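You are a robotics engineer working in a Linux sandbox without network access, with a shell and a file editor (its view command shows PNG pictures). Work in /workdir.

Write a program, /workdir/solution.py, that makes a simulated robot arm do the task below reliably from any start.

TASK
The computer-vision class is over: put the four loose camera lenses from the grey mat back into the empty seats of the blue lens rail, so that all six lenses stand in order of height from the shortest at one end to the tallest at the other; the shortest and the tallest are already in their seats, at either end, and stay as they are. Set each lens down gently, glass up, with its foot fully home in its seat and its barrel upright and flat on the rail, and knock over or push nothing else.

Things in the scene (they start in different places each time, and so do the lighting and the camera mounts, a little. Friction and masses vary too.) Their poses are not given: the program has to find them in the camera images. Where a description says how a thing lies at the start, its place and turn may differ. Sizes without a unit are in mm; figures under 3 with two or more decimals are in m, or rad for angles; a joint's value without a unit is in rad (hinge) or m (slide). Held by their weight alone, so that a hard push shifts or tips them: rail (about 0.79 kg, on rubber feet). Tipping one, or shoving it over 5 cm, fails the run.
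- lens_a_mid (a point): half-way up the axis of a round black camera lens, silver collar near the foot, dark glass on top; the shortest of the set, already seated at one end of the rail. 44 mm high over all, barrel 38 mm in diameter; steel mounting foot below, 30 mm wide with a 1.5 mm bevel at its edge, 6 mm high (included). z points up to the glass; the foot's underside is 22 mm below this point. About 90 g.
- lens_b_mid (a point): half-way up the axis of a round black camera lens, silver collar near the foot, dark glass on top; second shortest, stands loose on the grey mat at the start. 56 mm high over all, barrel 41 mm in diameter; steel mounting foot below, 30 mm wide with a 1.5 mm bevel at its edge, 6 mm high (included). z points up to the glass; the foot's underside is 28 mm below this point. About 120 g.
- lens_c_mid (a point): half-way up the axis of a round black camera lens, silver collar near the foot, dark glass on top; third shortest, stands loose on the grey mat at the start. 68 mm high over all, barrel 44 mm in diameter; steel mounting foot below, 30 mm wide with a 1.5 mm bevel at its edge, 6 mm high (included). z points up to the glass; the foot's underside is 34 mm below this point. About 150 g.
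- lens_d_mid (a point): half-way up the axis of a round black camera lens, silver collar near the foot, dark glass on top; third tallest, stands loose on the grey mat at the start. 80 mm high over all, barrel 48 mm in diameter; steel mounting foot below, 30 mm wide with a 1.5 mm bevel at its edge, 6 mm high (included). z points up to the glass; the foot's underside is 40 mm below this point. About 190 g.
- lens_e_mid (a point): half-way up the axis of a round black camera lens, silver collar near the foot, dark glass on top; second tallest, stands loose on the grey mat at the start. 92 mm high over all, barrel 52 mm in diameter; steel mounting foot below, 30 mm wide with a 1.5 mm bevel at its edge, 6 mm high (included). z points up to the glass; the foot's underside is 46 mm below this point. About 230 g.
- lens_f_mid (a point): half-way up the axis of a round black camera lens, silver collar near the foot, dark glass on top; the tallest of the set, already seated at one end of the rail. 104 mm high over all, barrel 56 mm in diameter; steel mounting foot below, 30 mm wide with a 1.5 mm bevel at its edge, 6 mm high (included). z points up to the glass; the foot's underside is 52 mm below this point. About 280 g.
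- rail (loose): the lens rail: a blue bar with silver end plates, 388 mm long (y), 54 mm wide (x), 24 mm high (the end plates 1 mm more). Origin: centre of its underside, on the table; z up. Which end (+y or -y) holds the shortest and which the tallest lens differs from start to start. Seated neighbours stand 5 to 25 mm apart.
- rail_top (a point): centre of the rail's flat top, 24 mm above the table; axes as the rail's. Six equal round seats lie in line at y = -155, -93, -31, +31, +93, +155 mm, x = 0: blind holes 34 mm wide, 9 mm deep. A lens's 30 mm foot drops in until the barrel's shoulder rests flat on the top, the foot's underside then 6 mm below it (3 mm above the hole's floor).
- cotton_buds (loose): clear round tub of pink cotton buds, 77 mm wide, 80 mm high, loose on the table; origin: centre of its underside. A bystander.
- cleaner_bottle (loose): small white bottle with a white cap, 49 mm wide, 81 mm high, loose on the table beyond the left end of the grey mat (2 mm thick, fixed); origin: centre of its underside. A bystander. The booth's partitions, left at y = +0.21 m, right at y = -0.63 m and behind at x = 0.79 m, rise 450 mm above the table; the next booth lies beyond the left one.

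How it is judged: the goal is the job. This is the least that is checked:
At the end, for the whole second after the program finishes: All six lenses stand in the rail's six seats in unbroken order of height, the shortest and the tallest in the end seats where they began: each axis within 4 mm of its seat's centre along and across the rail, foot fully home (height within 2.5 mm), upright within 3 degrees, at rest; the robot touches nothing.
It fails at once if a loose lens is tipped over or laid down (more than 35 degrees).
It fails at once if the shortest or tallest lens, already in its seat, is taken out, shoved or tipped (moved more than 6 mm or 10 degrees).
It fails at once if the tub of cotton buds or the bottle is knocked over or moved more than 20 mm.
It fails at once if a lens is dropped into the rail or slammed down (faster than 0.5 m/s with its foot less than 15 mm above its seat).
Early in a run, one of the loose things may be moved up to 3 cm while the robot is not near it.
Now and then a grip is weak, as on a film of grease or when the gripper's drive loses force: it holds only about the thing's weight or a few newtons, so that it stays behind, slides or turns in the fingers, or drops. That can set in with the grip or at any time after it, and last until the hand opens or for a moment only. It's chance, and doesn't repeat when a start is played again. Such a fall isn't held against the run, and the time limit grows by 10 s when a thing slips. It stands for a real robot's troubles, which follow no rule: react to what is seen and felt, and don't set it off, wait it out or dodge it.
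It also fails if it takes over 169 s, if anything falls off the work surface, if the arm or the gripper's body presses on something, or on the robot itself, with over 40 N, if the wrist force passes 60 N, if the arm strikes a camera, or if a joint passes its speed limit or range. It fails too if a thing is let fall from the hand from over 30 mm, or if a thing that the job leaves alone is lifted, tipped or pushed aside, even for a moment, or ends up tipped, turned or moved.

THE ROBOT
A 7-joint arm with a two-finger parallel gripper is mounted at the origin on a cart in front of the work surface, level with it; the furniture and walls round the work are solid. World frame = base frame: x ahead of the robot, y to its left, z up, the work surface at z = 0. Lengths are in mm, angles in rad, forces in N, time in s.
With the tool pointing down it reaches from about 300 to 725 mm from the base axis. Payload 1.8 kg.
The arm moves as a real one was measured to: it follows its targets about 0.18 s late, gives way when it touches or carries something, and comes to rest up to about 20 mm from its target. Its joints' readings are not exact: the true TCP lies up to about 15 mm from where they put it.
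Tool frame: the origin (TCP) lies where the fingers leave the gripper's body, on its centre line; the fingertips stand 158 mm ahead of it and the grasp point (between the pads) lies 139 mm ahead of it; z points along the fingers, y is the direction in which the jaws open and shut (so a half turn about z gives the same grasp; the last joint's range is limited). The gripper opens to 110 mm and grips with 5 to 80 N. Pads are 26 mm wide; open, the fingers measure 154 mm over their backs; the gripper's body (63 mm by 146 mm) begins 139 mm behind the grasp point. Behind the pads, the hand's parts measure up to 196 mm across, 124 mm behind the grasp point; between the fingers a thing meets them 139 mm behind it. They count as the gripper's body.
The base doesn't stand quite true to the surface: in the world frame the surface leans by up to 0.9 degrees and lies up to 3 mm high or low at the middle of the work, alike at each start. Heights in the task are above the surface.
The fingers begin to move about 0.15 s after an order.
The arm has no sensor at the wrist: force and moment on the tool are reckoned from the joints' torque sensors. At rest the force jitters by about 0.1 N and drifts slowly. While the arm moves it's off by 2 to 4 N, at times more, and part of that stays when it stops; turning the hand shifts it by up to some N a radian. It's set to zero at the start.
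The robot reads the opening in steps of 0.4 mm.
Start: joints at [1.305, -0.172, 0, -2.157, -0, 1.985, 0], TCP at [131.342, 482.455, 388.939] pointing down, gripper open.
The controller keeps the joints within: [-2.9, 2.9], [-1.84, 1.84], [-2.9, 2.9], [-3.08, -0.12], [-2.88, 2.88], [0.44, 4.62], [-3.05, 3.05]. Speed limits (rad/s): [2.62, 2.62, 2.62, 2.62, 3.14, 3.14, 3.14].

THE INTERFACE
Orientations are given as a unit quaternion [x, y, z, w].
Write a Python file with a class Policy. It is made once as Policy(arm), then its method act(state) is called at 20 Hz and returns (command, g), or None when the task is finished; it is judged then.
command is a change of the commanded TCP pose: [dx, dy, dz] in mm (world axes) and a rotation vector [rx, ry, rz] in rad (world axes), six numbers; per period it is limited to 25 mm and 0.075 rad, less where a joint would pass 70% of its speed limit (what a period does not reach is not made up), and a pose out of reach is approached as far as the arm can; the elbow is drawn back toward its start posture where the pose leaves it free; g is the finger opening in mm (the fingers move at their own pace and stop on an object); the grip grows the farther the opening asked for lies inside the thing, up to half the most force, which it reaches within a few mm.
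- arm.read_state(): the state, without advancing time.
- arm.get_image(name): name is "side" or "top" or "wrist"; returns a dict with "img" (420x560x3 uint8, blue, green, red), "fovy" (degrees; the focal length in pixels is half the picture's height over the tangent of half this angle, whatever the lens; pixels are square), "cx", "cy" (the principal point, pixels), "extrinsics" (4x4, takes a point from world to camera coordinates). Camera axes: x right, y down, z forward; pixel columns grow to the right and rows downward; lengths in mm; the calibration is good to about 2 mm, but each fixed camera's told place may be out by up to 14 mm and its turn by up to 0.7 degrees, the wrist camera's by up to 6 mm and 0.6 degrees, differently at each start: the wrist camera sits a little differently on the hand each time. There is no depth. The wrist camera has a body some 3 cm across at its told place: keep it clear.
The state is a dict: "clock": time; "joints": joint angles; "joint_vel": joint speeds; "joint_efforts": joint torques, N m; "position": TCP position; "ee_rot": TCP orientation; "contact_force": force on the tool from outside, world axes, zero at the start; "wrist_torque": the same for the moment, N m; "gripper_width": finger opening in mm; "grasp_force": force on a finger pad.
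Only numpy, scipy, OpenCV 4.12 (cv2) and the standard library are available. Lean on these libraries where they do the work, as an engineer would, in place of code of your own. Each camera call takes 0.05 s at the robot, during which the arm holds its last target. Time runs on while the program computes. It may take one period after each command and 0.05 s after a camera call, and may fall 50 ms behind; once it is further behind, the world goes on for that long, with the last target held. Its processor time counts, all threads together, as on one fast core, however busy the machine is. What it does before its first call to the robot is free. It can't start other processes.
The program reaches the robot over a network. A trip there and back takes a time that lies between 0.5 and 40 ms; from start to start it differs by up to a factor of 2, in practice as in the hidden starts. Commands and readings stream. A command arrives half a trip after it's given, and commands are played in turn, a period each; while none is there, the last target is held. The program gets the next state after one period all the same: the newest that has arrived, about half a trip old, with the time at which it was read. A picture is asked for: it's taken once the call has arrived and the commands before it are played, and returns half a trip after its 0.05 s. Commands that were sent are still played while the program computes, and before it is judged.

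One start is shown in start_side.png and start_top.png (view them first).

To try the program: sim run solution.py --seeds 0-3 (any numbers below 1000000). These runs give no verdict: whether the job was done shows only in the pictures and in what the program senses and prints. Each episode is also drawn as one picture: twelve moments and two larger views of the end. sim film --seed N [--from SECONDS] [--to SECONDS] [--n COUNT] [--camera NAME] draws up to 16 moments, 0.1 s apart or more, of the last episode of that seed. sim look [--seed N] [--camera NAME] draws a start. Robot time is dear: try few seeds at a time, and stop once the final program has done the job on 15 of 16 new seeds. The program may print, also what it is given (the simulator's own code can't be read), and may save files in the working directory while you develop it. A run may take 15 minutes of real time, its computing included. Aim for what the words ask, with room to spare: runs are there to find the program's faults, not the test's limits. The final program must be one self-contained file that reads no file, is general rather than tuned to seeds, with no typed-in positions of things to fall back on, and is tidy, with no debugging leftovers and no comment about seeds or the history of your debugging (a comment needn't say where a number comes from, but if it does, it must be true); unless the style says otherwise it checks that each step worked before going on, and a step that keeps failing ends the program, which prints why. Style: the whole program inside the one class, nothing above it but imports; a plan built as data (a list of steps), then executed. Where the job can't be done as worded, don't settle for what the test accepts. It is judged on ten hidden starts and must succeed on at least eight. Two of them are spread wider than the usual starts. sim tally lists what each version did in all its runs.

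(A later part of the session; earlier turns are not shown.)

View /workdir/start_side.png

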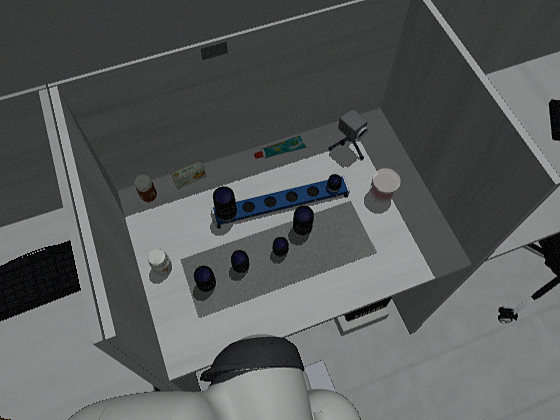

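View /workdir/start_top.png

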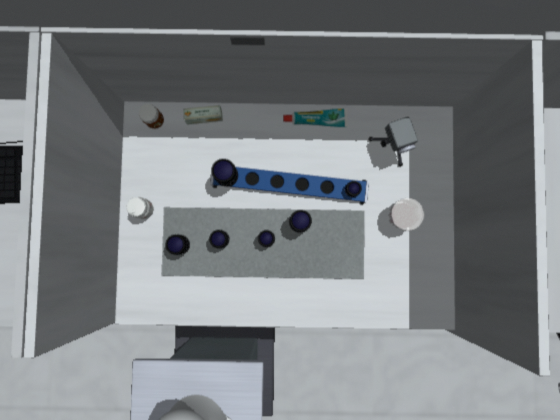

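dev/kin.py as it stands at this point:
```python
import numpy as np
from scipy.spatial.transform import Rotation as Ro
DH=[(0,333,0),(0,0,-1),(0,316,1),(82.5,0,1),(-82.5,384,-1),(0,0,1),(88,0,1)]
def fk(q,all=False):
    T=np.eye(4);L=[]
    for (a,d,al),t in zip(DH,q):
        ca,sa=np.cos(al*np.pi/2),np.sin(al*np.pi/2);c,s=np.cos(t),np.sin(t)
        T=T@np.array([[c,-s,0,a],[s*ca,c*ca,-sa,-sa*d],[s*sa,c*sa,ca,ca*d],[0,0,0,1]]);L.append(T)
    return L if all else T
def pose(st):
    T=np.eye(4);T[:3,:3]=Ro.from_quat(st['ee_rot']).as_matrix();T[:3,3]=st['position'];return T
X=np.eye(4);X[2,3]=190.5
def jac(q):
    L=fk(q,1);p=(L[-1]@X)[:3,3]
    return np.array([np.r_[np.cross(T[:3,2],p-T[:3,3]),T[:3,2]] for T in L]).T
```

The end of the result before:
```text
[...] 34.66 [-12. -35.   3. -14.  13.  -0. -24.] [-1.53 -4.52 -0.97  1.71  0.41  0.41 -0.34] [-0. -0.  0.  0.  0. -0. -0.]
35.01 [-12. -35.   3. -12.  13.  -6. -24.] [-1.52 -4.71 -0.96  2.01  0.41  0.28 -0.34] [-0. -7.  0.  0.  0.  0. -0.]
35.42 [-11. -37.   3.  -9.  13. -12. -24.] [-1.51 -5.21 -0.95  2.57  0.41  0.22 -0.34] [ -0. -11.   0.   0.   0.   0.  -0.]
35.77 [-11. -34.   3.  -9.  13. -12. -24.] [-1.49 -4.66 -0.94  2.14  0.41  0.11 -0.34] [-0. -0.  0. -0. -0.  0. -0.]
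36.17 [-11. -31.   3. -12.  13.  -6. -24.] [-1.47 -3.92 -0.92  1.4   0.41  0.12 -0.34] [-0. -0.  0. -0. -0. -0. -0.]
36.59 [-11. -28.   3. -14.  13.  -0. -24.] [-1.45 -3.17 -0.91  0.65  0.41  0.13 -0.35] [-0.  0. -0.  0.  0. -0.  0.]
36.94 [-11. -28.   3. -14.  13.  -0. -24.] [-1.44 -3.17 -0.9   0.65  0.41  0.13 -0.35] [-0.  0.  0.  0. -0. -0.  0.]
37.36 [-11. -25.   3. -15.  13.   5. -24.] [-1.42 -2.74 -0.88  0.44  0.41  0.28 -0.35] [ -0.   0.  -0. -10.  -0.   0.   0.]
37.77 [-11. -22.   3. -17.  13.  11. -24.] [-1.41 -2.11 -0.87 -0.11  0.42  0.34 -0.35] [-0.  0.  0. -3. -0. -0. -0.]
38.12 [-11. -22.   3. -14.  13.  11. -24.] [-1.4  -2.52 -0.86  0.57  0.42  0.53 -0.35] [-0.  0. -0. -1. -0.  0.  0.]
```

```bash
cd /workdir; cat > dev/an4.py <<'E'
import pickle,numpy as np,cv2,glob
from kin import *
np.set_printoptions(precision=2,suppress=True,linewidth=170)
log,pics=pickle.load(open('dev/ex1.pk','rb'))
im=np.mean([p['img'] for p in pics[17:19]],0).astype(np.float32)
g=cv2.GaussianBlur(im.mean(2),(0,0),sigmaX=6,sigmaY=.5)
d=np.abs(np.gradient(g,axis=0))
for u in (10,100,140,200,260,320,360,450,550):
    s=d[386:399,u];k=s.argmax();print(u,386+k+.5*(s[k-1]-s[k+1])/(s[k-1]-2*s[k]+s[k+1]))
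im=pics[8]['img']
for nm,(u,v) in dict(rail=(90,62),floor=(90,100),railsh=(80,250),floorsh=(92,232),lens=(245,243),glass=(240,85),matsh=(300,260),mat=(300,160),fing=(100,300),fing2=(120,310),fing3=(400,330),table=(30,100)).items(): print(nm,im[v-2:v+3,u-2:u+3].reshape(-1,3).mean(0),im[v-2:v+3,u-2:u+3].reshape(-1,3).std(0))
C=np.linalg.inv(pose(pics[8]['st']))@np.linalg.inv(pics[8]['extrinsics']);f=210/np.tan(np.radians(pics[8]['fovy']/2))
def bp(u,v,x):
    r=C[:3,:3]@[(u/2.6-.3-pics[8]['cx'])/f,(v/2.6-.3-pics[8]['cy'])/f,1];return C[:3,3]+r*(x-C[0,3])/r[0]
for p in [(474,601),(893,603),(205,865),(1040,868),(300,678),(130,728),(0,803),(1060,685),(1200,740),(1335,855),(1150,865)]: print(p,bp(*p,13))
for p in [(480,692),(889,692),(240,1015),(1030,1018)]: print(p,bp(*p,-13))
S=[pickle.load(open(f,'rb'))['wrist']['img'] for f in sorted(glob.glob('dev/start*'))]+[pics[2]['img']]
gm=lambda im:(255*(im/255.)**.6).astype(np.uint8)
cv2.imwrite('dev/a.png',np.vstack([cv2.resize(gm(s[215:400]),None,fx=2.6,fy=2.6,interpolation=cv2.INTER_CUBIC) for s in S]))
E
python3 dev/an4.py
```

View /workdir/dev/a.png

```text
10 390.71313151717186
100 391.3393698632717
140 391.6215857863426
200 392.0258759818971
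260 392.4649450480938
320 392.8177838027477
360 393.02581639774144
450 393.586476624012
550 393.9972555807326
rail [108.92  65.04  39.08] [1.85 2.16 2.31]
floor [28.96 27.44 27.04] [3.65 3.66 3.84]
railsh [57.84 35.12 19.8 ] [2.36 3.01 4.96]
floorsh [14.32 13.16 13.08] [5.21 5.92 5.1 ]
lens [9.28 8.56 8.68] [6.04 6.02 6.04]
glass [34.76 18.76 19.2 ] [3.11 3.96 4.79]
matsh [68.52 67.32 65.92] [2.58 2.77 3.05]
mat [134.76 133.4  130.68] [2.18 2.42 1.99]
fing [25.12 54.2  74.  ] [5.57 6.63 8.56]
fing2 [17.72 38.76 51.64] [5.03 3.09 2.51]
fing3 [18.48 40.6  54.16] [4.7  3.14 3.52]
table [207.6  205.48 204.24] [1.77 1.79 2.08]
(474, 601) [ 13.   -50.05 145.35]
(893, 603) [ 13.    54.03 143.41]
(205, 865) [ 13.   -49.68  31.34]
(1040, 868) [13.   51.72 30.62]
(300, 678) [ 13.   -68.13  93.23]
(130, 728) [ 13.   -85.4   70.73]
(0, 803) [ 13.   -86.86  46.24]
(1060, 685) [13.   75.61 89.48]
(1200, 740) [13.   89.5  65.97]
(1335, 855) [13.   89.24 33.36]
(1150, 865) [13.   65.31 31.24]
(480, 692) [-13.   -51.51 149.83]
(889, 692) [-13.    55.14 149.69]
(240, 1015) [-13.   -51.67  36.7 ]
(1030, 1018) [-13.    54.27  36.09]
```

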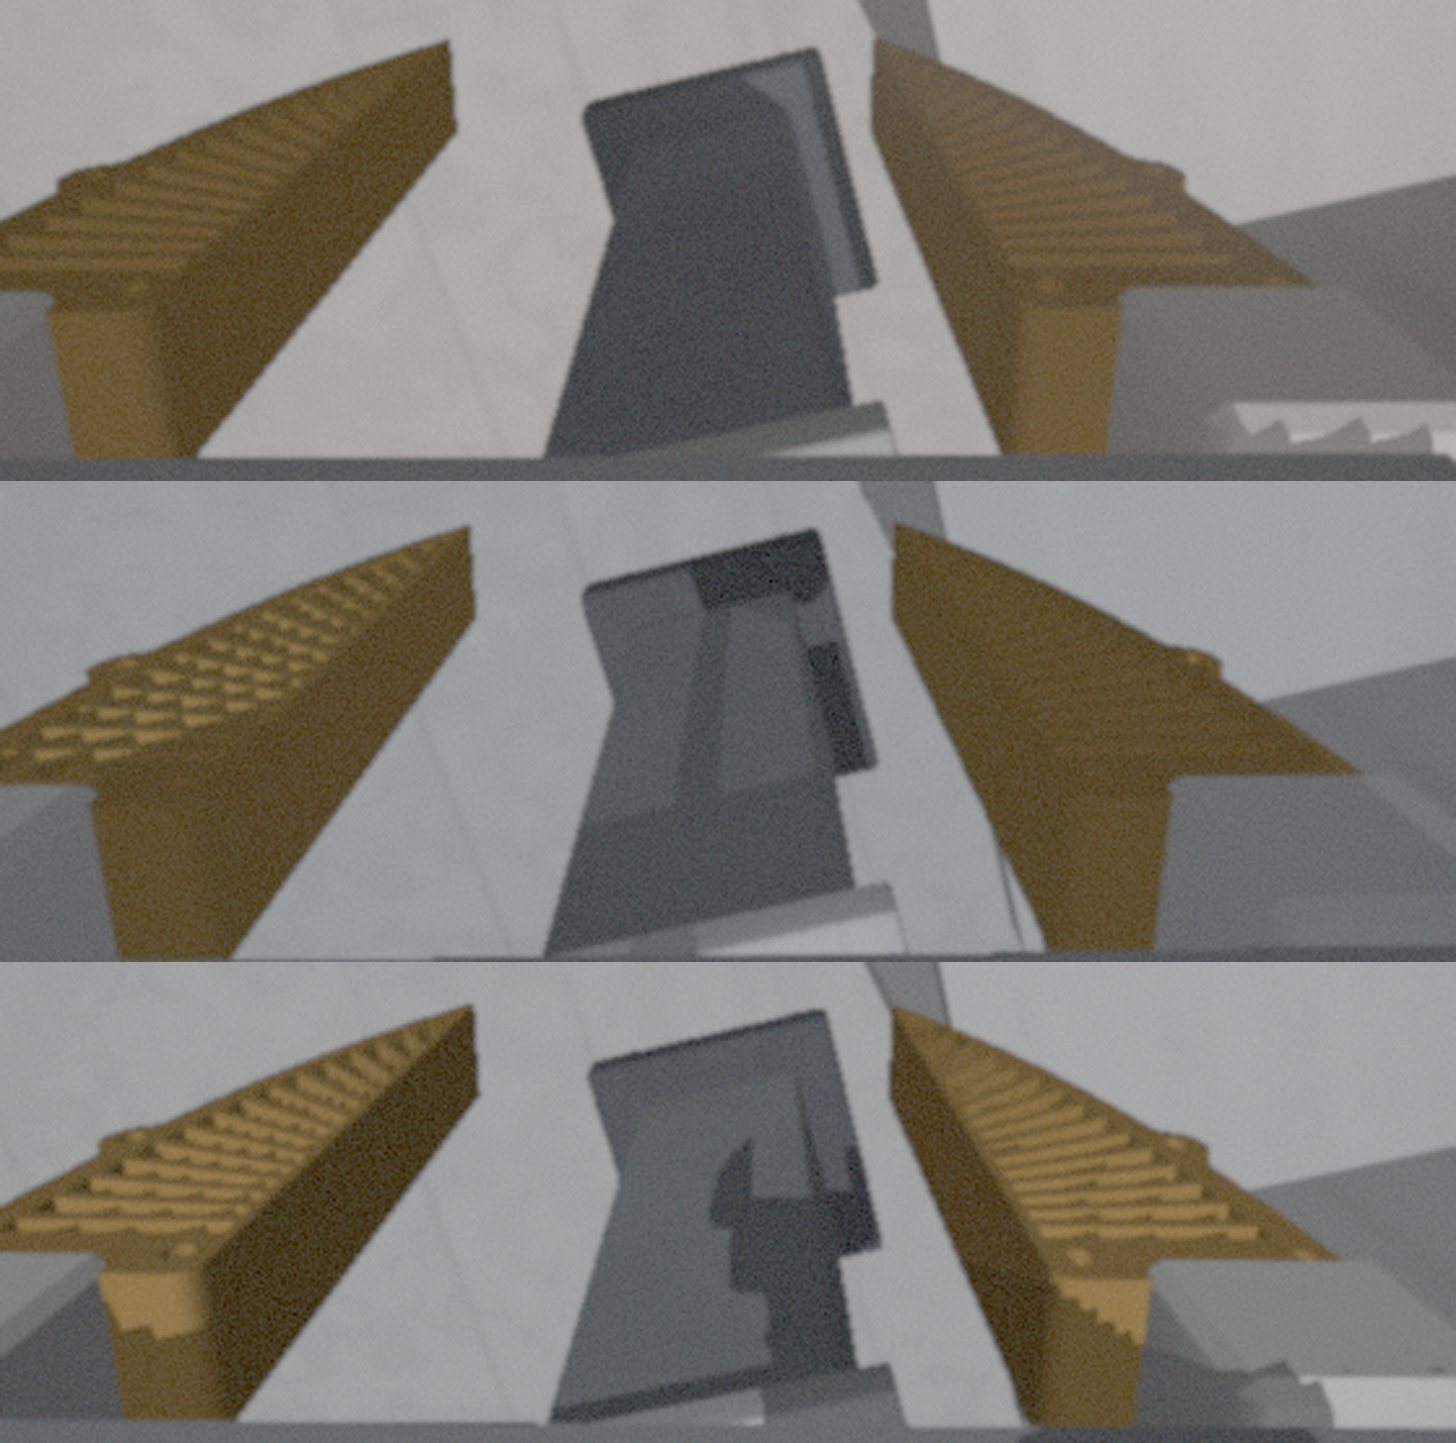

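```bash
cd /workdir; cat > dev/an5.py <<'E'
import pickle,numpy as np,cv2,glob
log,pics=pickle.load(open('dev/ex1.pk','rb'))
gm=lambda im:(255*(im/255.)**.5).astype(np.uint8)
avg=np.mean([p['img'] for p in pics[8:9]+pics[16:18]],0)
L=[(avg,240,263),(pics[7]['img'],388,212),(pics[7]['img'],403,48),(pics[6]['img'],385,152),(pics[6]['img'],268,48),(pics[5]['img'],168,125),(pics[5]['img'],170,358),(pics[16]['img'],75,295)]
C=[cv2.resize(gm(i[v-45:v+45,u-45:u+45]),None,fx=4.5,fy=4.5,interpolation=cv2.INTER_CUBIC) for i,u,v in L]
cv2.imwrite('dev/a.png',np.vstack([np.hstack(C[:4]),np.hstack(C[4:])]))
E
python3 dev/an5.py
```

View /workdir/dev/a.png

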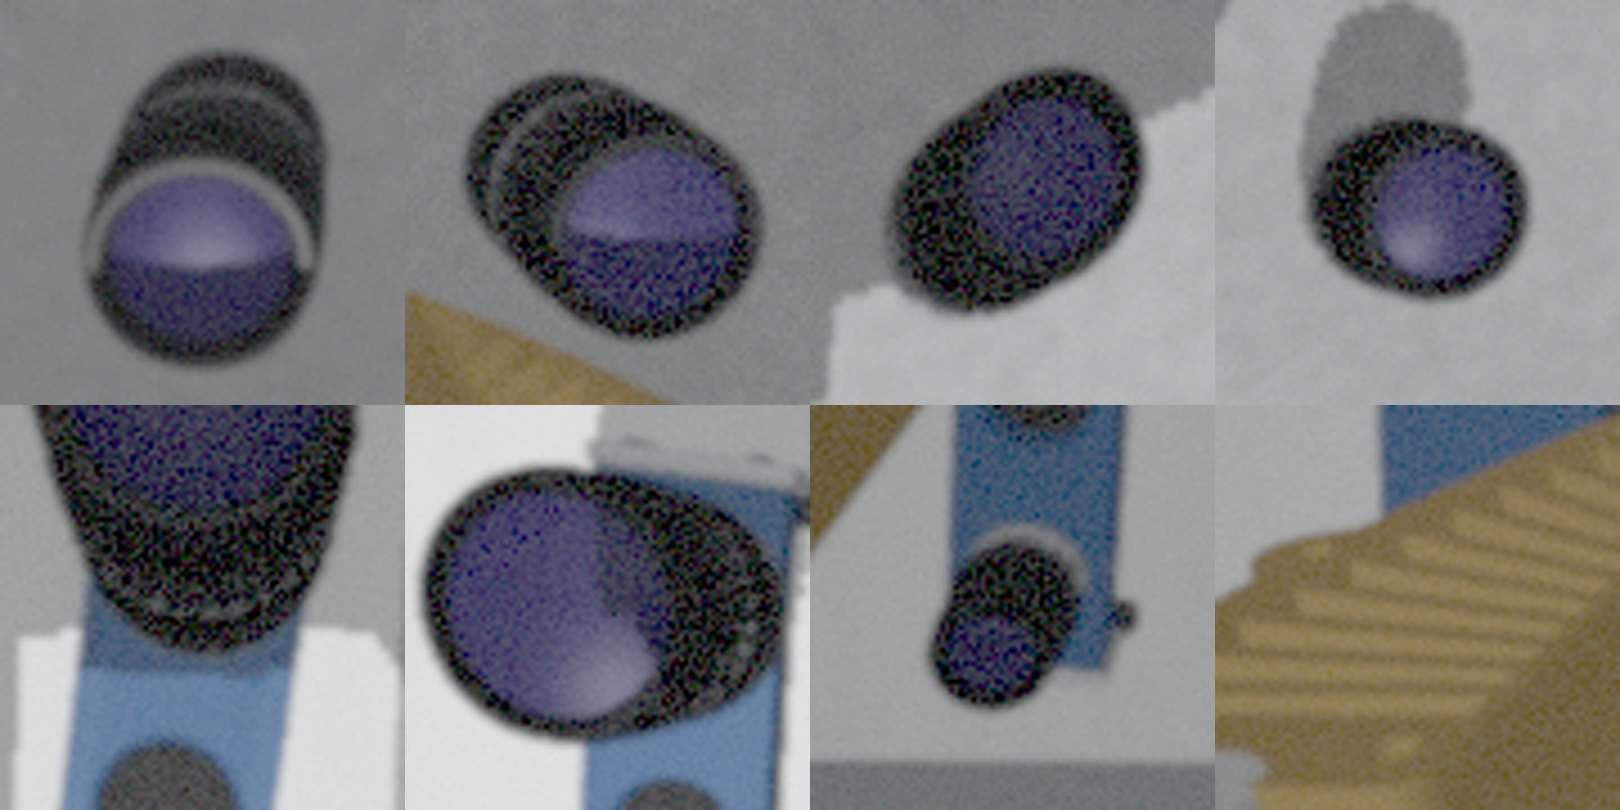

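```bash
cd /workdir; for s in $(seq 10 25); do sim look --seed $s --camera top >/dev/null; done; python3 -c "
import cv2,numpy as np
I=[cv2.imread(f'pics/look_{i}.png')[70:330,90:480] for i in range(6,22)]
cv2.imwrite('dev/a.png',np.vstack([np.hstack(I[k:k+4]) for k in range(0,16,4)]))"
```

View /workdir/dev/a.png

```bash
cd /workdir; cat > dev/vis.py <<'E'
import numpy as np, cv2
from scipy.optimize import least_squares
from scipy.spatial.transform import Rotation as Ro
def frame(p,rv=(0,0,0)):
    T=np.eye(4);T[:3,:3]=Ro.from_rotvec(rv).as_matrix();T[:3,3]=p;return T
def ap(T,P): return P@T[:3,:3].T+T[:3,3]
def view(d,fix=np.eye(4)):
    im=cv2.GaussianBlur(d['img'].astype(np.float32),(0,0),.8);b,g,r=cv2.split(im)
    return dict(f=210/np.tan(np.radians(d['fovy']/2)),c=np.array([d['cx'],d['cy']]),cam=np.linalg.inv(d['extrinsics'])@fix,img=d['img'],
      light=np.log((b+g+r)/3+20),blue=(b-r)/(b+r+20),nblue=(r-b)/60,norange=(b-r)/30,nglass=-cv2.GaussianBlur((b-3*g+2*r),(0,0),1)/(g+20),ng2=(g-b)/(g+20))
def proj(v,P,T=np.eye(4)):
    Q=ap(np.linalg.inv(v['cam'])@T,P);return Q[:,:2]/Q[:,2:]*v['f']+v['c']
def ring(r,z,n=48,c=(0,0)):
    a=np.arange(n)*2*np.pi/n;return np.c_[c[0]+r*np.cos(a),c[1]+r*np.sin(a),np.full(n,z)]
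def edges(v,ch,uv,n,R):
    s=np.arange(-R-2,R+3);xy=(uv[:,None]+n[:,None]*s[None,:,None]).astype(np.float32)
    p=cv2.remap(v[ch],xy,None,cv2.INTER_LINEAR,borderMode=cv2.BORDER_REPLICATE)
    g=p[:,2:]-p[:,:-2];k=g[:,1:-1].argmax(1)+1;i=np.arange(len(k));a,b,c=g[i,k-1],g[i,k],g[i,k+1]
    return k-R-1+np.clip(.5*(a-c)/np.minimum(a-2*b+c,-1e-6),-1,1),b
def segs(P): return P,np.roll(P,-1,0)
def meas(v,ch,A,B,T,R,thr):
    a,b=proj(v,A,T),proj(v,B,T);uv=proj(v,(A+B)/2,T);t=b-a;t/=np.linalg.norm(t,axis=1)[:,None];n=np.c_[-t[:,1],t[:,0]]
    o,s=edges(v,ch,uv,n,R);ok=(s>thr)&(uv>3).all(1)&(uv<[556,385]).all(1)
    return ((A+B)/2)[ok],(uv+n*o[:,None])[ok],n[ok]
def sub(A,B,n):
    P=np.linspace(A,B,n+1);return P[:-1],P[1:]
E
cat > dev/an6.py <<'E'
import pickle,glob
from kin import *
from vis import *
np.set_printoptions(precision=2,suppress=True,linewidth=170)
log,pics=pickle.load(open('dev/ex1.pk','rb'))
told=np.linalg.inv(pose(pics[2]['st']))@np.linalg.inv(pics[2]['extrinsics'])
S=[(pickle.load(open(f,'rb'))['wrist'],110) for f in sorted(glob.glob('dev/start*'))]+[(pics[k],pics[k]['st']['gripper_width']) for k in (2,3,4,8,11,12,13,14)]
def fing(w,t0=1,t1=9):
    A=[];B=[]
    for s in (1,-1):
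        h=s*w/2
        L=[((13,h+s*t1,135),(13,h+s*t0,156),10),((11,h,158),(-11,h,158),12),((-13,h,154),(-13,h,50),30)]
        for a,b,n in L:
            a,b=sub(np.array(a,float),np.array(b,float),n)
            if s<0:a,b=b,a
            A.append(a);B.append(b)
    return np.vstack(A),np.vstack(B)
for d,w in S:
    v=view(d);x=np.zeros(6)
    for R in (22,10,4,3):
        v['cam']=told@frame(x[:3],x[3:]/57.3)
        A,B=fing(w);P,uv,n=meas(v,'norange',B,A,np.eye(4),R,.1)
        def res(x):
            v['cam']=told@frame(x[:3],x[3:]/57.3)
            return np.r_[((proj(v,P)-uv)*n).sum(1),x[:3]/10,x[3:]/.8]
        x=least_squares(res,x,loss='soft_l1',f_scale=.5).x
    r=res(x)[:-6];print(w,x,len(r),r.std());print(np.round(r[::3],1))
E
python3 dev/an6.py
```

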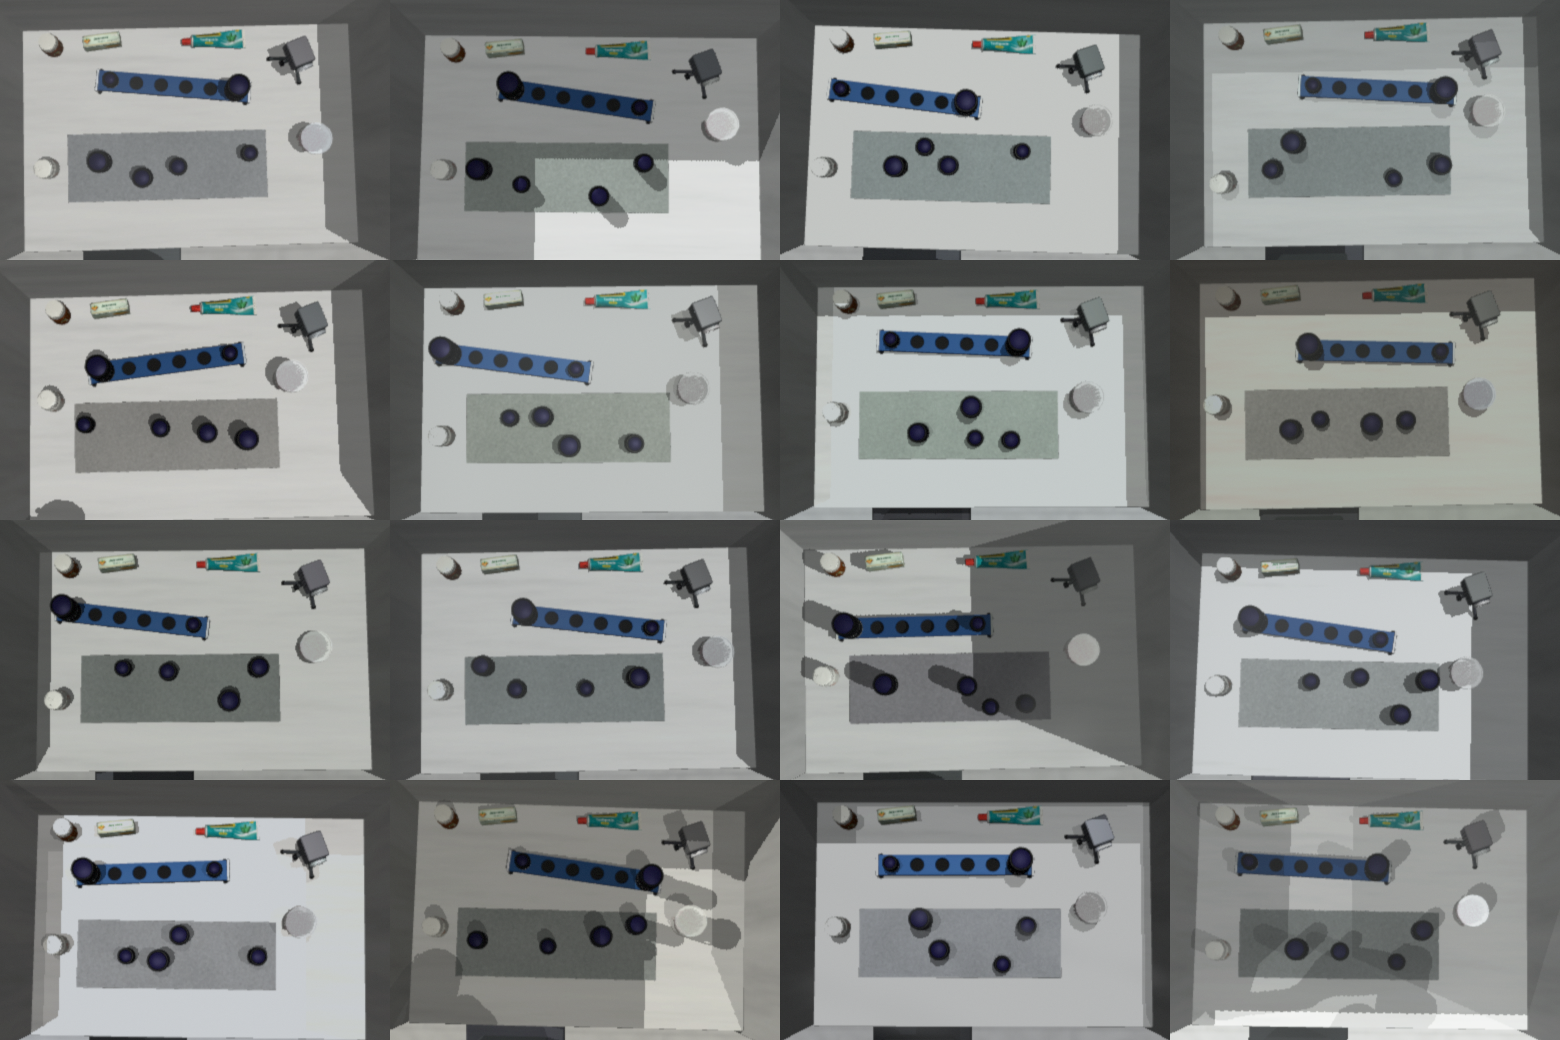

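```text
110 [ 10.92 -12.51   0.68  -0.02   0.22  -0.1 ] 11 1.9402662660667669
[-2.8 -1.9  0.7  1.2]
110 [ -3.39 -10.74  55.04   0.21  -0.05   0.04] 11 2.294184338008283
[-0.3 -0.8  1.   0.7]
110.376 [  1.27 -13.16   0.01  -0.24  -0.07  -0.09] 13 2.1093032686398745
[-3.7 -0.5  3.  -1.1  0.5]
109.99800000000002 [-13.86  31.34  11.53  12.24  -0.17  -7.87] 22 1.7949455591665018
[-3.4 -0.5 -0.1 -0.4 -0.1 -1.4  2.  -0.1]
109.99800000000002 [-6.05 30.76 24.76 11.34  1.08 -7.24] 17 1.6912408911188237
[-3.6 -3.   2.9 -1.8 -0.8 -0.7]
109.99800000000002 [ 6.31 -4.73 58.09  2.66 -0.35  1.31] 18 1.7263019595282436
[-2.6 -2.6  0.3 -1.4 -0.9 -0.7]
80.136 [ 1.45 -1.89 81.01  4.   -0.28  1.23] 24 2.174838084666857
[-1.3  4.8 -0.2 -0.9 -0.3 -2.2 -4.1  2.5]
60.102000000000004 [  1.92 -14.28   0.24  -0.09   0.17   0.1 ] 15 2.0488061594099864
[-0.2 -1.   0.2 -2.1  0.5]
44.982 [ -9.36 -12.01  74.42  -0.14   1.53   2.11] 17 1.642102150597352
[-0.5 -2.4 -2.5  1.   0.6 -0.5]
20.034 [  3.44 -10.8   -9.5    0.34  -2.09   0.3 ] 28 2.1114703297640345
[ 1.4 -0.1  0.4 -3.7  0.4 -2.1  2.1  2.5  0.2 -0.3]
```

```bash
cd /workdir; sed -i "s/'norange',B,A/'norange',A,B/" dev/an6.py; python3 dev/an6.py
```

```text
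110 [ 4.52 -1.91  5.89 -0.1  -0.07  0.38] 104 0.4087068435518693
[-1.4 -0.9  0.1  0.6  0.4 -0.2 -0.   0.1  0.1 -0.3 -0.1 -0.  -0.  -0.  -0.1 -0.   0.1 -0.1  0.1  0.8  1.3 -0.5 -0.2 -0.1  0.3  0.4  0.5  0.4  0.3  0.1 -0.1  0.1  0.1
 -0.  -0.4]
110 [-2.43 -3.37  5.64 -0.22  0.33  0.39] 104 0.3180879018355135
[-0.7 -0.3  0.4  0.9 -0.3 -0.  -0.   0.3  0.1  0.  -0.1  0.  -0.1  0.2 -0.   0.1 -0.6  0.1 -0.5  0.1  1.1 -0.  -0.3  0.3 -0.2  0.1 -0.   0.1  0.2  0.1  0.   0.  -0.2
 -0.1 -0.1]
110.376 [-0.1  -4.16  2.97 -0.34 -0.3  -0.2 ] 104 0.3523247376345382
[-1.4 -0.7  0.3  0.7  0.2  0.1 -0.3 -0.1 -0.  -0.   0.1 -0.  -0.  -0.2 -0.1 -0.1  0.  -0.1 -0.6  0.4  0.9 -0.2 -0.1 -0.2  0.1  0.1  0.   0.1 -0.1  0.2  0.1  0.1  0.1
 -0.1 -0.1]
109.99800000000002 [-0.25 -4.53 -0.75 -0.44 -0.29 -0.33] 104 0.3120576478179854
[-1.1 -0.4  0.2  0.6 -0.2 -0.1  0.1  0.  -0.1 -0.1 -0.   0.1  0.1  0.1  0.2 -0.1  0.1 -0.  -0.4  0.3  1.  -0.1 -0.1 -0.1  0.5  0.1 -0.   0.1  0.2  0.1  0.2  0.1  0.1
 -0.3  0.1]
109.99800000000002 [-0.17 -5.23  0.46 -0.64 -0.26 -0.23] 104 0.4276178157958265
[-1.1 -0.2  0.   0.7 -0.  -0.1  0.1  0.6  0.  -0.1 -0.1 -0.1 -0.1  0.1  0.2 -0.1 -0.2 -0.  -1.6 -0.2  0.3 -0.3 -0.1  0.4  0.2 -0.4 -0.3 -0.  -0.2 -0.1  0.1  0.1 -0.1
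 -0.1  0.1]
109.99800000000002 [-0.12 -4.21  0.5  -0.3  -0.32 -0.28] 104 0.30360022549387405
[-1.4 -0.6  0.1  0.6  0.1  0.1  0.1  0.2 -0.2 -0.2 -0.2 -0.2 -0.1  0.  -0.  -0.1 -0.1  0.  -0.5 -0.   0.1  0.1  0.1  0.1 -0.2 -0.4  0.1  0.1 -0.1 -0.1 -0.  -0.1 -0.
 -0.  -0. ]
80.136 [-0.09 -3.99 -0.77 -0.3  -0.26 -0.1 ] 104 0.3718198038092337
[-1.3 -0.5  0.1  0.6  0.3  0.   0.  -0.1 -0.3 -0.4 -0.1 -0.4  0.1 -0.1 -0.   0.  -0.1 -0.2 -1.1 -0.5  0.2  0.1  0.2  0.   0.4 -0.3 -0.3 -0.4 -0.5 -0.2  0.   0.  -0.1
  0.   0. ]
60.102000000000004 [ 0.5  -2.72 -2.67 -0.04 -0.38  0.16] 104 0.46456546906095775
[-1.6 -0.6  0.2  0.7  0.3  0.2  0.3  0.3 -0.2 -0.2 -0.2 -0.3 -0.3 -0.2  0.1  0.1  0.1 -0.  -1.  -0.4  0.2  0.5  0.6 -0.5  0.  -0.9 -1.1 -0.1 -0.1 -0.2 -0.1 -0.   0.2
 -0.1 -0.1]
44.982 [ 0.01 -1.73 -3.65  0.19 -0.28  0.04] 104 0.41001581073714993
[-1.3 -0.5  0.3  0.7  0.3  0.1  0.2  0.  -0.1 -0.2 -0.2 -0.2 -0.2 -0.2  0.1 -0.1  0.   0.1 -0.8 -0.1  0.2  0.   0.  -0.   0.3 -0.2 -0.2 -0.8 -0.9 -0.  -0.2 -0.2  0.1
  0.1  0.1]
20.034 [  2.3   -4.46 -32.36  -0.31  -0.28   0.14] 103 0.7093707065345383
[-1.2 -0.4  0.3  1.6  1.5  1.   0.4 -0.3 -0.2 -0.3 -0.3 -0.4 -0.4 -0.6 -0.4 -0.2 -0.2 -1.2 -0.6  0.   1.3  0.7  1.   0.8  1.5 -0.3 -0.3 -0.8 -0.8 -1.  -1.1 -0.2 -0.1
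  0.  -0. ]
```

```bash
cd /workdir; cat > dev/an7.py <<'E'
import pickle,glob
from kin import *
from vis import *
np.set_printoptions(precision=2,suppress=True,linewidth=170)
log,pics=pickle.load(open('dev/ex1.pk','rb'))
fix=frame([-.15,-4.3,.3],np.radians([-.35,-.3,-.28]))
V=[view(pics[k],fix) for k in range(3,9)]
def bp(v,uv,z):
    r=v['cam'][:3,:3]@np.r_[(np.array(uv)-v['c'])/v['f'],1];return v['cam'][:3,3]+r*(z-v['cam'][2,3])/r[2]
out=[v['img'].copy() for v in V];out=[cv2.resize((255*(o/255.)**.6).astype(np.uint8),None,fx=2,fy=2) for o in out]
def dots(k,uv,c):
    for p in uv: cv2.circle(out[k],tuple(np.round(p*2+.5).astype(int)),1,c,-1)
# rail
h=[bp(V[1],p,24) for p in ((161,170),(167,118),(172,63))];print(h)
d=h[0]-h[2];R0=frame(h[1],[0,0,np.arctan2(-d[0],d[1])]);R0=R0@frame([0,-31,0])
for k,v in enumerate(V):
    x=np.zeros(7)
    pose_=lambda x:R0@frame(x[:3],x[3:6]/57.3)
    for R in (10,4,2):
        T=pose_(x);c=ap(np.linalg.inv(T),v['cam'][:3,3]);M=[]
        for y in (-93,-31,31,93):
            P=ring(17,0,40,(0,y));far=((P[:,:2]-[0,y])@(c[:2]-[0,y]))<0;P[far,2]=-9
            A,B=segs(P);ok=A[:,2]==B[:,2]
            M.append(meas(v,'blue',A[ok],B[ok],T,R,.06))
        nh=sum(len(m[0]) for m in M)
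        for s in (1,-1):
            if s*c[0]<27: M.append(meas(v,'nblue',*sub(np.array([27*s,-120*s,0.]),np.array([27*s,120*s,0.]),60),T,R,.1))
        P,uv,n=[np.vstack(m) for m in zip(*M)];hole=np.arange(len(P))<nh
        res=lambda x:np.r_[((proj(v,P,pose_(x))-uv)*n).sum(1)+x[6]*hole,x[:3]/10,x[3:6]/1,x[6]]
        x=least_squares(res,x,loss='cauchy',f_scale=.5).x
    print('rail',k,x,len(P),np.median(abs(res(x))));dots(k,uv,(0,255,0))
# lenses
for nm,k0,p0,r,H in (('d',5,(240,275),24,80),('b',5,(240,90),20.5,56),('e',2,(317,105),26,92)):
  p=bp(V[k0],p0,H+2)-[0,0,H];print(nm,p)
  for k,v in enumerate(V):
    c=proj(v,p[None]+[0,0,H])[0]
    if not(30<c[0]<530 and 30<c[1]<360): continue
    x=np.r_[0,0,0,13,0.8,0.]
    for R in (8,3,2):
        T=frame(p+x[:3]);P=np.vstack([ring(r,x[3]),ring(r,H)])
        idx=cv2.convexHull(proj(v,P,T).astype(np.float32),clockwise=True,returnPoints=False)[:,0]
        A,B=segs(P[idx]);L=[sub(a,b,8 if a[2]!=b[2] else 1) for a,b in zip(A,B)];A,B=[np.vstack(m) for m in zip(*L)]
        m1=meas(v,'light',A,B,T,R,.15);m2=meas(v,'ng2',*segs(ring(r*x[4],H)),T,R,.08)
        P,uv,n=[np.vstack(m) for m in zip(m1,m2)];gl=np.arange(len(P))>=len(m1[0]);low=np.isclose(P[:,2],x[3]);g0=x[4]
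        def res(x):
            Q=P.copy();Q[low,2]=x[3];Q[gl,:2]*=x[4]/g0
            return np.r_[((proj(v,Q+p+x[:3])-uv)*n).sum(1)+x[5]*~gl,x[:2]/20,x[2]/1,(x[3]-13)/10,x[5]/3]
        x=least_squares(res,x,loss='cauchy',f_scale=.5).x
    print(' ',k,x,len(m1[0]),len(m2[0]),np.median(abs(res(x))));dots(k,uv[~gl],(0,255,0));dots(k,uv[gl],(0,255,255))
cv2.imwrite('dev/a.png',np.vstack([np.hstack([o[:760,100:900] for o in out[2:4]]),np.hstack([o[:760,100:900] for o in out[4:]])]))
# lag
t=np.array([l[0]['clock'] for l in log]);C=np.array([l[1] for l in log]);Pm=np.array([l[0]['position'] for l in log])
for dl in (1,2,3,4):
  for a in (.2,.25,.3,.35,.45,.6):
    e=C[0];E=[]
    for i in range(len(t)):
        e=e+a*(C[max(i-dl,0)]-e);E.append(e)
    r=(np.array(E)-Pm)[:330];print((dl,a,round(float(np.linalg.norm(r.std(0))),1)),end='')
  print()
E
python3 dev/an7.py
```

View /workdir/dev/a.png

```text
[array([611.55, -36.71,  24.  ]), array([601.29, -98.19,  24.  ]), array([ 592.65, -159.07,   24.  ])]
rail 0 [ 0.36 -3.13  3.19 -0.16 -3.86  1.06 -1.2 ] 212 0.1943765922740146
rail 1 [ 0.59  0.51  2.69 -0.23 -2.9   1.25 -0.98] 186 0.21485692355136754
rail 2 [-1.08 -1.06 -2.56 -0.07 -0.19  1.5  -0.87] 171 0.34620222678179624
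rail 3 [-0.55 -0.48  1.33 -0.68 -0.28  1.33 -1.14] 212 0.2761339758801634
rail 4 [ 0.36  0.98  2.42 -0.36 -0.4   1.19 -1.07] 161 0.290753517900549
rail 5 [-0.34  2.55  1.51 -0.7  -1.74  1.35 -0.74] 209 0.34354914267179804
d [451.79  -4.23   2.  ]
  0 [ 3.59 -5.02 -0.01 11.51  0.72 -0.96] 64 48 0.1984757014509698
  1 [ 3.24 -1.77 -0.02 12.41  0.74 -0.93] 64 48 0.3914176699033527
  3 [ 2.52 -5.47 -0.01 14.86 -1.9   0.65] 19 0 0.2160173428043088
  4 [ 5.01 -1.62 -0.04 15.94  0.73 -1.07] 64 48 0.25041762900088715
  5 [ 1.2  -1.21 -0.02 16.43  0.72 -0.91] 64 48 0.2548263158987583
b [ 448.38 -161.      2.  ]
  0 [ 2.94 -4.01 -0.   24.32  0.72 -1.04] 64 48 0.22481564005589094
  1 [ 3.29 -0.21 -0.   28.47  0.72 -1.1 ] 64 48 0.19033226695614758
  2 [ 0.2  -4.35 -0.01 13.69  0.7  -1.14] 64 48 0.27639035752820307
  3 [ 3.17 -2.41 -0.01 15.26  0.72 -1.47] 64 48 0.2604081624970087
  4 [ 4.08 -0.3  -0.02 19.1   0.7  -1.38] 64 48 0.3294380936021719
  5 [ 1.19  0.89 -0.01 35.85  0.71 -1.28] 64 48 0.18850679482917454
e [ 425.13 -299.88    2.  ]
  2 [ 0.04 -0.05 -0.01 47.07  0.78 -1.16] 64 48 0.3511885774595742
(1, 0.2, 9.7)(1, 0.25, 11.8)(1, 0.3, 15.3)(1, 0.35, 18.4)(1, 0.45, 22.8)(1, 0.6, 26.9)
(2, 0.2, 11.5)(2, 0.25, 8.3)(2, 0.3, 9.4)(2, 0.35, 11.6)(2, 0.45, 15.6)(2, 0.6, 19.5)
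(3, 0.2, 16.8)(3, 0.25, 10.8)(3, 0.3, 7.9)(3, 0.35, 7.4)(3, 0.45, 9.3)(3, 0.6, 12.5)
(4, 0.2, 23.4)(4, 0.25, 16.8)(4, 0.3, 12.5)(4, 0.35, 9.7)(4, 0.45, 7.1)(4, 0.6, 7.2)
```

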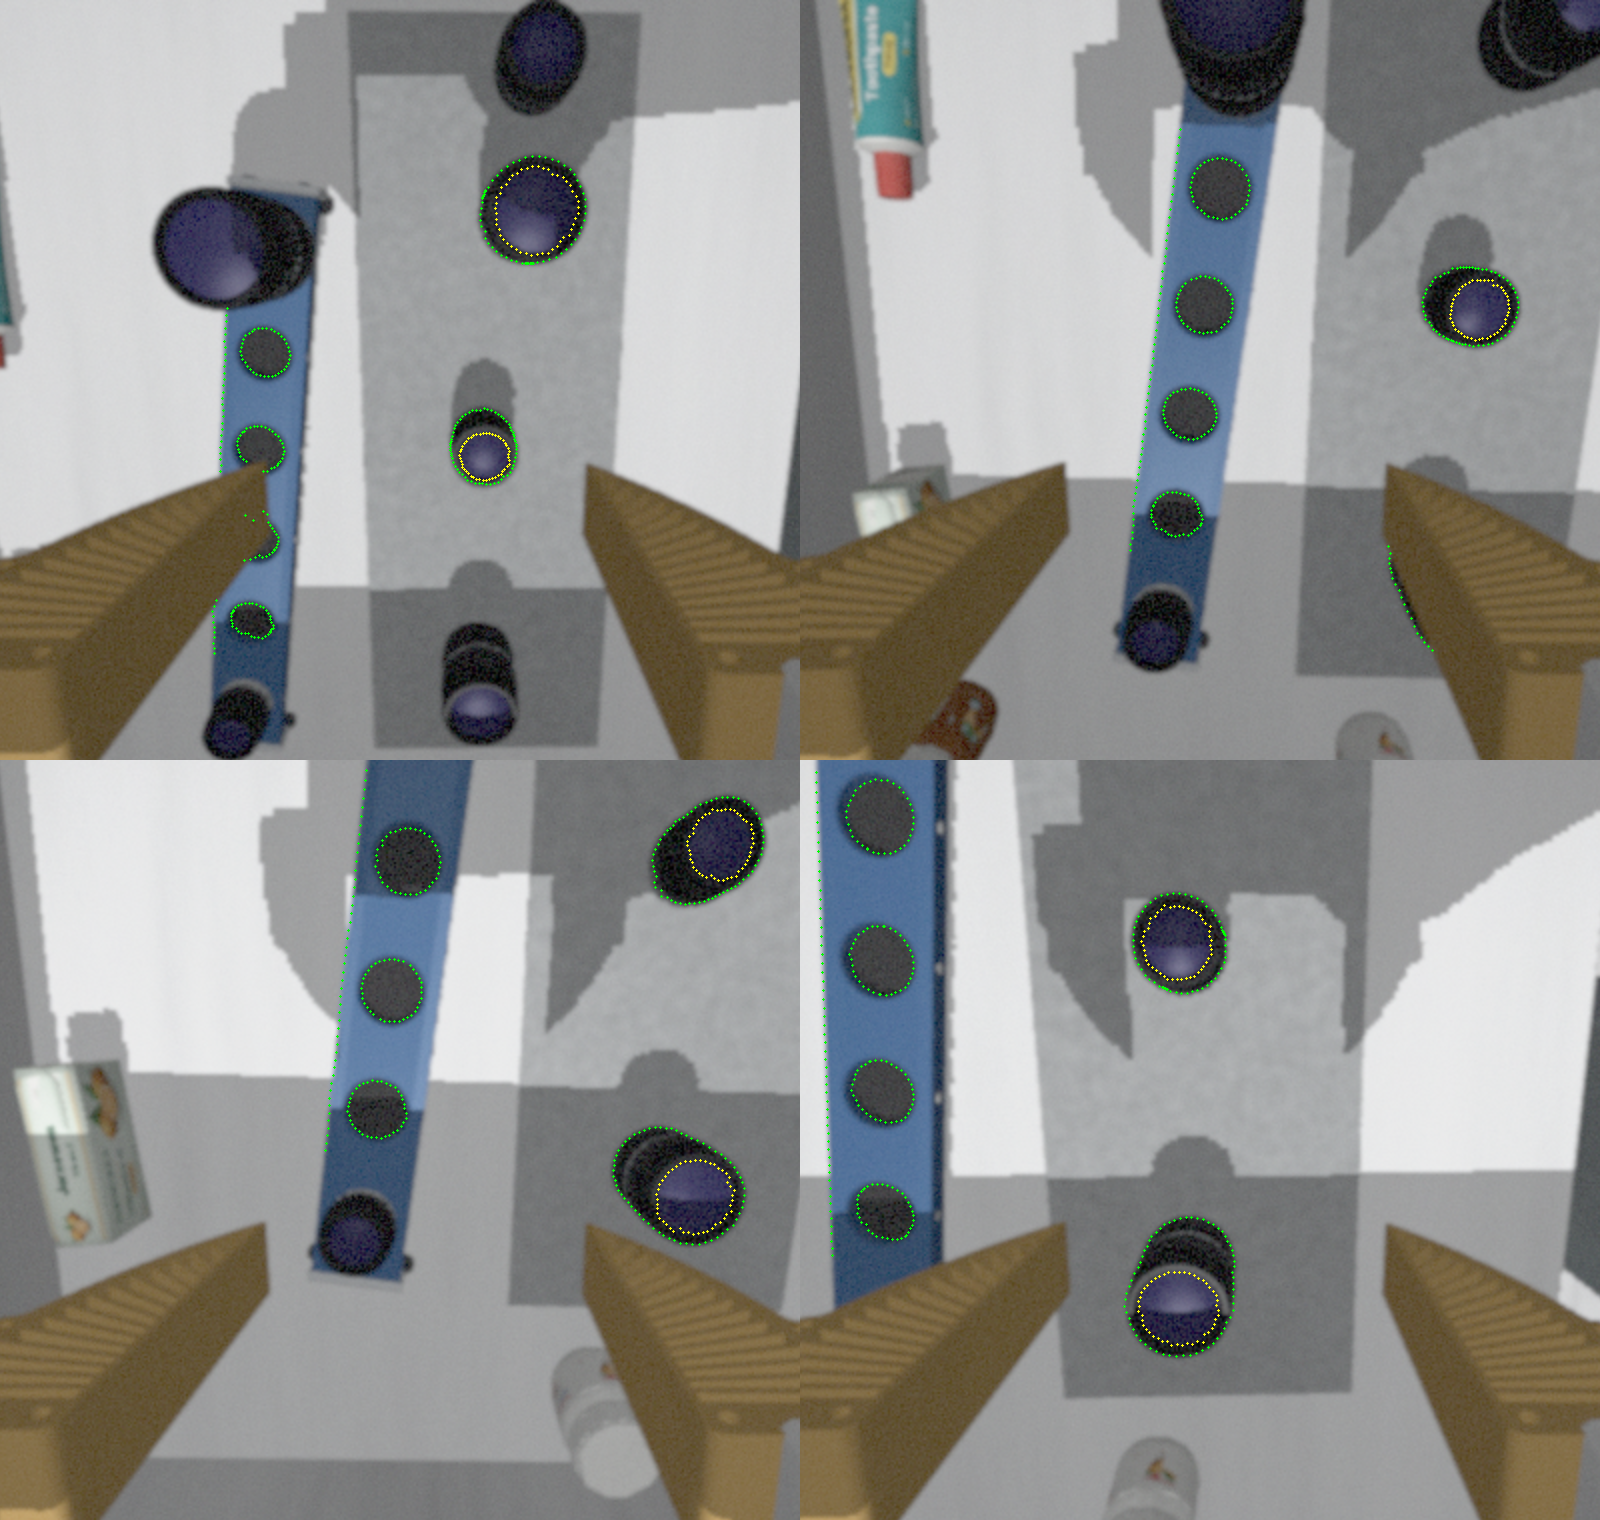

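```bash
cd /workdir; cat > dev/an8.py <<'E'
import cv2,numpy as np
from scipy import ndimage as N
O=[]
for i in range(6,22):
    im=cv2.imread(f'pics/look_{i}.png')[70:330,90:480].astype(np.float32)
    b,g,r=cv2.split(cv2.GaussianBlur(im,(0,0),1.5))
    p=np.minimum(b-g,b-3*g+2*r)/(g+20)
    s=cv2.GaussianBlur(np.clip(p,0,None),(0,0),3)
    pk=np.argwhere((s==N.maximum_filter(s,15))&(s>.03));v=np.sort(s[tuple(pk.T)])[::-1][:9]
    print(i,np.round(v,2))
    O.append(np.clip(128+p*300,0,255).astype(np.uint8))
cv2.imwrite('dev/a.png',np.vstack([np.hstack(O[k:k+4]) for k in range(0,16,4)]))
E
python3 dev/an8.py
```

View /workdir/dev/a.png

```text
6 [0.39 0.22 0.21 0.2  0.2  0.13]
7 [0.61 0.58 0.53 0.52 0.51 0.4 ]
8 [0.5  0.47 0.45 0.44 0.42 0.4 ]
9 [0.21 0.2  0.17 0.16 0.14 0.12]
10 [0.61 0.49 0.48 0.47 0.46 0.42]
11 [0.28 0.23 0.22 0.17 0.16 0.13]
12 [0.56 0.56 0.54 0.52 0.49 0.46]
13 [0.2  0.19 0.17 0.16 0.15 0.1 ]
14 [0.54 0.48 0.46 0.43 0.4  0.39 0.04]
15 [0.4  0.37 0.21 0.21 0.18 0.18]
16 [0.57 0.55 0.52 0.41 0.36 0.04]
17 [0.38 0.32 0.2  0.18 0.14 0.14]
18 [0.58 0.5  0.49 0.49 0.45 0.43 0.04]
19 [0.6  0.54 0.53 0.41 0.37 0.35 0.04 0.03]
20 [0.57 0.56 0.52 0.48 0.41 0.34]
21 [0.23 0.21 0.2  0.16 0.13 0.08]
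```

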